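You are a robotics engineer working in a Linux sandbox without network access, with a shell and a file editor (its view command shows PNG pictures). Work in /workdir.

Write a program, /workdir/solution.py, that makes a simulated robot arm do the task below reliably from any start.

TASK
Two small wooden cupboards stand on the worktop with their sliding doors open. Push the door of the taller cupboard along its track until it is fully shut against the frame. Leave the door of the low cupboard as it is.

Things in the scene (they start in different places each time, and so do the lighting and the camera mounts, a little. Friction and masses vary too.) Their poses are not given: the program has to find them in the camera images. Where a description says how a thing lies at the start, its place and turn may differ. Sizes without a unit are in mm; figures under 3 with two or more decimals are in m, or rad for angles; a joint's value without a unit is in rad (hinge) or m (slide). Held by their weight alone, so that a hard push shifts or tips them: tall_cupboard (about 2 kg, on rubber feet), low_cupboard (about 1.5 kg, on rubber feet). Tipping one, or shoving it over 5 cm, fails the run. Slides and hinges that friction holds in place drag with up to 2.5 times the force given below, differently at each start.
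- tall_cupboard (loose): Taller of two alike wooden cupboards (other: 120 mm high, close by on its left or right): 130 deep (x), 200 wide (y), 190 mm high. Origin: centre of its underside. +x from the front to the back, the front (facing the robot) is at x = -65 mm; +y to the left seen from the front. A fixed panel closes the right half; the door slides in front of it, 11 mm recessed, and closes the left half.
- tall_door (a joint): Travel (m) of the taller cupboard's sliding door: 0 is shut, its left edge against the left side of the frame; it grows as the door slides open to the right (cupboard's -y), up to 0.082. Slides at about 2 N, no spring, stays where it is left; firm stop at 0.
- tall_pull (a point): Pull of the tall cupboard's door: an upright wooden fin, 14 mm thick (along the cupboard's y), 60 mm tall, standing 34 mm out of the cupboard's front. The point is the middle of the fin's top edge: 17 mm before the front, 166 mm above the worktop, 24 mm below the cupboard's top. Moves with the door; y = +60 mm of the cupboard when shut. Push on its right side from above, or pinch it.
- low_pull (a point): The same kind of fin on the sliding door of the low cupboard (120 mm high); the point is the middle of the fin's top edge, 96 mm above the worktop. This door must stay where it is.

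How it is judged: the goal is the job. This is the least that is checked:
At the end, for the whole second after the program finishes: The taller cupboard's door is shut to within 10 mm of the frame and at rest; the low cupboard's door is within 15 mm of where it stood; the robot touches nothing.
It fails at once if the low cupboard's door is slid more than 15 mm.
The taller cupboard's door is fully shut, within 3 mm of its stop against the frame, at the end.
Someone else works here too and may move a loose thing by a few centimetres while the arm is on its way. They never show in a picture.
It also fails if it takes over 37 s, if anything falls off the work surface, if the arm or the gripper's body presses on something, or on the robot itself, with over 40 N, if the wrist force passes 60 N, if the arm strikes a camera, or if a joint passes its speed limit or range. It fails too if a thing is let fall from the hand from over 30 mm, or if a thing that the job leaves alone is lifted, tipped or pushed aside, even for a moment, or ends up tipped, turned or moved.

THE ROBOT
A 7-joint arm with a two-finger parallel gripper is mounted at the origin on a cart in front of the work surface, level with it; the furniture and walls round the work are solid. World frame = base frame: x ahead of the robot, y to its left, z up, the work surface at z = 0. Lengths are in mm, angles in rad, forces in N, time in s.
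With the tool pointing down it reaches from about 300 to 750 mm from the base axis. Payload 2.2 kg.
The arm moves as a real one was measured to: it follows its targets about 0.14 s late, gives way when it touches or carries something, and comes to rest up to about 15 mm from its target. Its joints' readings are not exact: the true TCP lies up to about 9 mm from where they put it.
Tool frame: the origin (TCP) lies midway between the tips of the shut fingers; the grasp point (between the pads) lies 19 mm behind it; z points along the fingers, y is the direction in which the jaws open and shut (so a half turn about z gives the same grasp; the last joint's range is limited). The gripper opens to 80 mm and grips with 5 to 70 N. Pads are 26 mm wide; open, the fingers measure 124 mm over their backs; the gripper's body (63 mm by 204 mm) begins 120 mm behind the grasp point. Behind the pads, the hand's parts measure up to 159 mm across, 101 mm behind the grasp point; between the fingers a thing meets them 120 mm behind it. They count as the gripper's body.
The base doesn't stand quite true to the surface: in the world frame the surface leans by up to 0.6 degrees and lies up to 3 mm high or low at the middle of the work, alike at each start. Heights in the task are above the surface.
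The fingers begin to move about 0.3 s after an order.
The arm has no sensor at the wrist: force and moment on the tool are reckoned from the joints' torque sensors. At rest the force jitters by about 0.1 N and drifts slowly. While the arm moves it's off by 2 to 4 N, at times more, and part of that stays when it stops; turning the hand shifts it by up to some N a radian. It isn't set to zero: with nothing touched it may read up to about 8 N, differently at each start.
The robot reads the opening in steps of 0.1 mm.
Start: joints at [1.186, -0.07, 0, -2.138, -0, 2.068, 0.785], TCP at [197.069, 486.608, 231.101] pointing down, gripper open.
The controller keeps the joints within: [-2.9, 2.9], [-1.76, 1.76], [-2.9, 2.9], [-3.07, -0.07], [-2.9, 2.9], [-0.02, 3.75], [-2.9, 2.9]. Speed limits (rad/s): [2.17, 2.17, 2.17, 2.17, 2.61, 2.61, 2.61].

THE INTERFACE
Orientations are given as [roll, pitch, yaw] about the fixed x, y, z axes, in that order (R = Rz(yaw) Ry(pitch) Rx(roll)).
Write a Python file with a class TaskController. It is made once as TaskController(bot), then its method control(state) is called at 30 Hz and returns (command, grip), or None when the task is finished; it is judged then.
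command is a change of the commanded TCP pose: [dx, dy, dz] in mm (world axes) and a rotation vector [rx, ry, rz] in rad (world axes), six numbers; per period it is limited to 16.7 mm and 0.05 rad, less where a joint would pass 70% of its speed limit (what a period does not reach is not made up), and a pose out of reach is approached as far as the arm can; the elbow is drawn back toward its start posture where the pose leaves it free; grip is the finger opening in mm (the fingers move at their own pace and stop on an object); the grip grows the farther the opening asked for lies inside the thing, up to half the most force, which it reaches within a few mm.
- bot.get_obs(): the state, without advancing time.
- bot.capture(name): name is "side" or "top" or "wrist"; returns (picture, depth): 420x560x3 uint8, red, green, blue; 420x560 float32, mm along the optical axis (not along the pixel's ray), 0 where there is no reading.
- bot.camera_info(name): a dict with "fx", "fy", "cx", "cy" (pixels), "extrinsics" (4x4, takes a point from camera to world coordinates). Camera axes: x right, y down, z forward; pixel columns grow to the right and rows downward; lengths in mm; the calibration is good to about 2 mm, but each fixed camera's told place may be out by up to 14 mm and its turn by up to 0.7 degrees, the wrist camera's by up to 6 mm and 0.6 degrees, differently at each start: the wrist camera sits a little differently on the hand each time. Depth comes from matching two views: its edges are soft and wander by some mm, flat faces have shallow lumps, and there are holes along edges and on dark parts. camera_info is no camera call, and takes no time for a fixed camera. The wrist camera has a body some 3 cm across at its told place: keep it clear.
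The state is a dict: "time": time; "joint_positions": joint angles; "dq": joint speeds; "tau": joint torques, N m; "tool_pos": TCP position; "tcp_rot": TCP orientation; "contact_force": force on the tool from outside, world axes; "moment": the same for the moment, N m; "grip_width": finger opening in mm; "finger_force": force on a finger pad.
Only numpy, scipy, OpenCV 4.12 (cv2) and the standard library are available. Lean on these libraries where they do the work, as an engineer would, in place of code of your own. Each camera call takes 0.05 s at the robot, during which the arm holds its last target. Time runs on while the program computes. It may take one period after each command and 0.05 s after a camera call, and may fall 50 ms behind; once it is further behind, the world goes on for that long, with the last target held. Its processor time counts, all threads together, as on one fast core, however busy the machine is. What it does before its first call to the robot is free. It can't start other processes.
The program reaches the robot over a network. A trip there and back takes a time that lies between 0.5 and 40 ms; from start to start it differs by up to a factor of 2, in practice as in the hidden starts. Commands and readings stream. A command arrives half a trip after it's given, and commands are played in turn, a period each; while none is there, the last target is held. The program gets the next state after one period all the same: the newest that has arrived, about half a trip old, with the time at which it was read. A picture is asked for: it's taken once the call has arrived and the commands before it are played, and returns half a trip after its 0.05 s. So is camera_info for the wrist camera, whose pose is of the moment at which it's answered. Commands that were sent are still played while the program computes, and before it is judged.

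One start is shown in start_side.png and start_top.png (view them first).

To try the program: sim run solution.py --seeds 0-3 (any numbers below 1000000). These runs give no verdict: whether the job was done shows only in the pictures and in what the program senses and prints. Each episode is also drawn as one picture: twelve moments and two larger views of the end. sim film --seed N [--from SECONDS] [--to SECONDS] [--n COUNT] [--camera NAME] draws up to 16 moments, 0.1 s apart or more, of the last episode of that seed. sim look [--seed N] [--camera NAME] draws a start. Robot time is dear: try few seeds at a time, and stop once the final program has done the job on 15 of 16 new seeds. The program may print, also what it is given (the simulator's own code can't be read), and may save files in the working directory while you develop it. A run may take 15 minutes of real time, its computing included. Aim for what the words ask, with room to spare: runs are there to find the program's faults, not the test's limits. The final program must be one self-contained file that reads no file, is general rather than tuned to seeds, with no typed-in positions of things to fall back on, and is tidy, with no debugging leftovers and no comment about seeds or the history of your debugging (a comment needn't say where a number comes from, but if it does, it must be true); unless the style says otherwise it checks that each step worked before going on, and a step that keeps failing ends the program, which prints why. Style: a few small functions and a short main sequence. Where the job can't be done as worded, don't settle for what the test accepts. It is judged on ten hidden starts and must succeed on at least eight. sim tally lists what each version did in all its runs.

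View /workdir/start_side.png

View /workdir/start_top.png

```bash
cd /workdir; ls -la; sim --help; sim run --help; sim look --help; python3 -V; nproc
```

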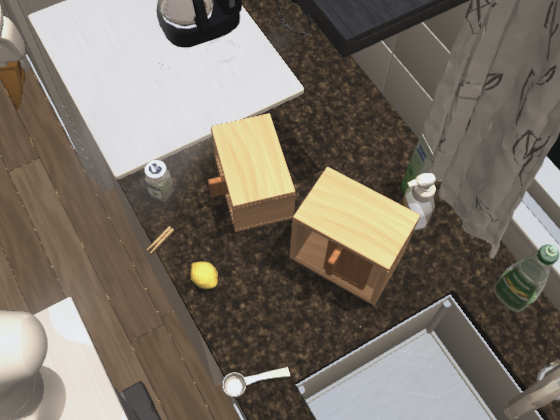

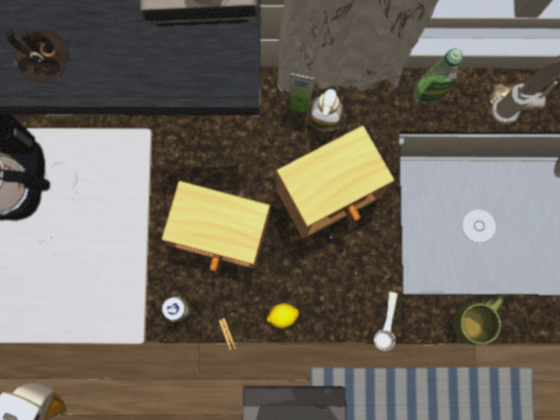

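```text
total 684
drwxr-xr-x  3 agent agent   4096 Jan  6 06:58 .
drwxr-xr-x 23 root  root    4096 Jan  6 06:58 ..
drwxr-xr-x  2 agent agent   4096 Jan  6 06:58 pics
-rw-r--r--  1 agent agent 323743 Jan  1  1970 start_side.png
-rw-r--r--  1 agent agent 357931 Jan  1  1970 start_top.png
usage: sim [-h] {run,look,film,tally} ...

positional arguments:
  {run,look,film,tally}

options:
  -h, --help            show this help message and exit
usage: sim run [-h] [--seeds SEEDS] [--film] program

positional arguments:
  program

options:
  -h, --help     show this help message and exit
  --seeds SEEDS
  --film
usage: sim look [-h] [--seed SEED] [--camera CAMERA]

options:
  -h, --help       show this help message and exit
  --seed SEED
  --camera CAMERA
Python 3.13.15
4
```

```bash
cd /workdir; for s in 0 1 2 3 4 5; do sim look --seed $s --camera top; sim look --seed $s --camera side; done; sim look --seed 0 --camera wrist; ls pics; sim tally
```

```text
picture: /workdir/pics/look_1.png
picture: /workdir/pics/look_2.png
picture: /workdir/pics/look_3.png
picture: /workdir/pics/look_4.png
picture: /workdir/pics/look_5.png
picture: /workdir/pics/look_6.png
picture: /workdir/pics/look_7.png
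picture: /workdir/pics/look_8.png
picture: /workdir/pics/look_9.png
picture: /workdir/pics/look_10.png
picture: /workdir/pics/look_11.png
picture: /workdir/pics/look_12.png
picture: /workdir/pics/look_13.png
look_1.png
look_10.png
look_11.png
look_12.png
look_13.png
look_2.png
look_3.png
look_4.png
look_5.png
look_6.png
look_7.png
look_8.png
look_9.png
no runs yet
```

```bash
cd /workdir; python3 -c "
import cv2,numpy as np
im=[cv2.imread(f'pics/look_{i}.png') for i in range(1,14)]
print(im[0].shape)
cv2.imwrite('m.png',np.vstack([np.hstack(im[0:12:2][:3]),np.hstack(im[1:12:2][:3]),np.hstack(im[0:12:2][3:]),np.hstack(im[1:12:2][3:])]))"
```

View /workdir/m.png

View /workdir/pics/look_13.png

```text
(420, 560, 3)
```

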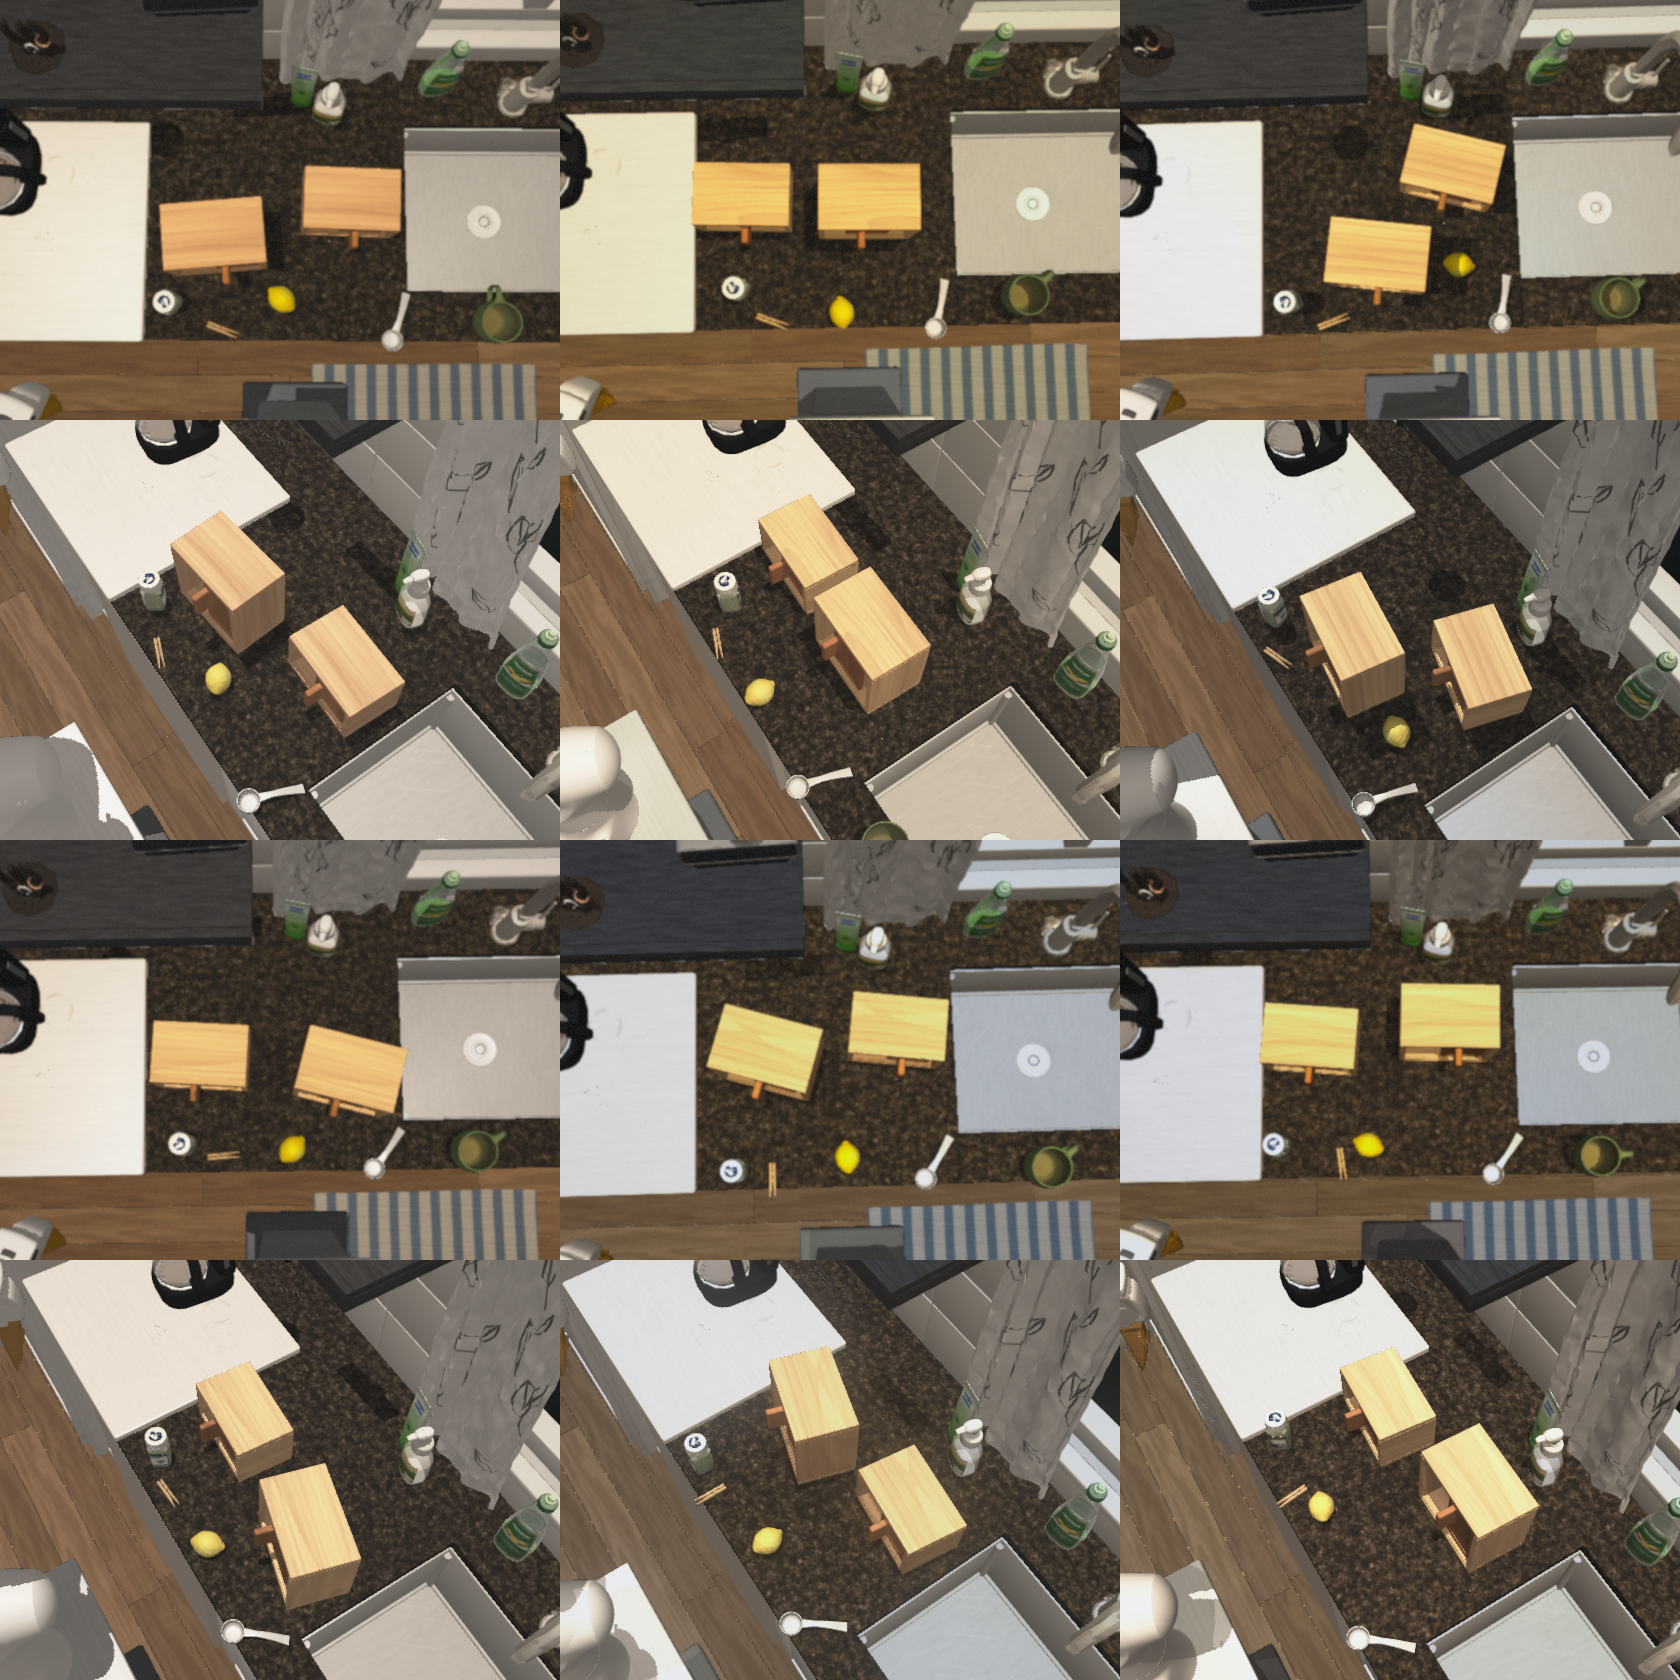

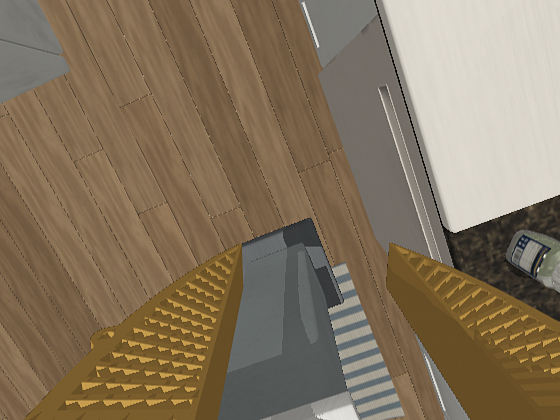

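```bash
cd /workdir; mkdir -p d; cat > probe.py <<'E'
import numpy as np, pickle, time
class TaskController:
    def __init__(s,bot): s.bot=bot
    def control(s,st):
        d={'st':st}
        for n in('top','side','wrist'):
            d[n]=(s.bot.capture(n),s.bot.camera_info(n))
        np.set_printoptions(precision=3,suppress=True)
        print(st)
        for n in('top','side','wrist'): print(n,d[n][1])
        import os
        pickle.dump(d,open(f'/workdir/d/p{len(os.listdir("/workdir/d"))}.pkl','wb'))
        return None
E
sim run probe.py --seeds 0-1; ls d
```

```text
seed 0: ran (1.53 s)
  peaks (forces smoothed over 0.04 s; joint_speed as a share of its limit): {'wrist_N': 0.02, 'joint_speed': 0.0}
  printed:
    {'time': 0.0, 'joint_positions': array([ 1.186, -0.069, -0.001, -2.137, -0.   ,  2.068,  0.785]), 'dq': array([-0.003, -0.001, -0.002, -0.   ,  0.001,  0.004,  0.   ]), 'tau': array([  0.823, -28.49 ,   0.845,  22.829,   0.808,   2.137,  -0.094]), 'tool_pos': array([197.561, 486.598, 230.94 ]), 'tcp_rot': array([-3.142,  0.   ,  1.185]), 'contact_force': array([ 1.589,  0.998, -1.54 ]), 'moment': array([ 0.123, -0.333, -0.089]), 'finger_force': 0.0, 'grip_width': 80.497}
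    top {'fx': 637.9672622156465, 'fy': 637.9672622156465, 'cx': 272.0720879533725, 'cy': 229.16061079476418, 'extrinsics': array([[  -0.003,   -0.991,    0.132,  407.637],
           [  -1.   ,    0.002,   -0.007,   91.014],
           [   0.007,   -0.132,   -0.991, 1423.675],
           [   0.   ,    0.   ,    0.   ,    1.   ]])}
    side {'fx': 670.8818792681159, 'fy': 670.8818792681159, 'cx': 271.2804475933932, 'cy': 207.76491851941287, 'extrinsics': array([[   0.822,   -0.511,    0.253,  220.728],
           [  -0.57 ,   -0.724,    0.389, -452.07 ],
           [  -0.016,   -0.463,   -0.886, 1273.758],
           [   0.   ,    0.   ,    0.   ,    1.   ]])}
    wrist {'fx': 357.88031782031214, 'fy': 357.88031782031214, 'cx': 279.56054373256063, 'cy': 210.17379293329304, 'extrinsics': array([[  0.927,  -0.363,  -0.097, 211.608],
           [ -0.376,  -0.894,  -0.243, 564.572],
           [  0.001,   0.262,  -0.965, 416.481],
           [  0.   ,   0.   ,   0.   ,   1.   ]])}
seed 1: ran (1.52 s)
  peaks (forces smoothed over 0.04 s; joint_speed as a share of its limit): {'wrist_N': 0.02, 'joint_speed': 0.0}
  printed:
    {'time': 0.0, 'joint_positions': array([ 1.186, -0.069, -0.001, -2.137,  0.   ,  2.068,  0.785]), 'dq': array([-0.002, -0.   ,  0.003,  0.002,  0.002,  0.002,  0.001]), 'tau': array([  0.537, -27.812,   0.585,  23.548,   0.576,   2.812,  -0.107]), 'tool_pos': array([197.563, 486.6  , 230.936]), 'tcp_rot': array([-3.142,  0.   ,  1.185]), 'contact_force': array([-0.419, -2.417, -0.437]), 'moment': array([-0.089,  0.026, -0.095]), 'finger_force': 0.0, 'grip_width': 80.497}
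    top {'fx': 637.9672622156465, 'fy': 637.9672622156465, 'cx': 272.0720879533725, 'cy': 229.16061079476418, 'extrinsics': array([[  -0.019,   -0.994,    0.108,  397.531],
           [  -1.   ,    0.018,   -0.007,   83.286],
           [   0.005,   -0.108,   -0.994, 1412.868],
           [   0.   ,    0.   ,    0.   ,    1.   ]])}
    side {'fx': 670.8818792681159, 'fy': 670.8818792681159, 'cx': 271.2804475933932, 'cy': 207.76491851941287, 'extrinsics': array([[   0.833,   -0.498,    0.239,  238.505],
           [  -0.553,   -0.749,    0.366, -447.783],
           [  -0.003,   -0.437,   -0.899, 1297.92 ],
           [   0.   ,    0.   ,    0.   ,    1.   ]])}
    wrist {'fx': 357.88031782031214, 'fy': 357.88031782031214, 'cx': 279.56054373256063, 'cy': 210.17379293329304, 'extrinsics': array([[  0.927,  -0.363,  -0.097, 211.609],
           [ -0.376,  -0.894,  -0.243, 564.571],
           [  0.001,   0.262,  -0.965, 416.473],
           [  0.   ,   0.   ,   0.   ,   1.   ]])}
2 run
p0.pkl
p1.pkl
```

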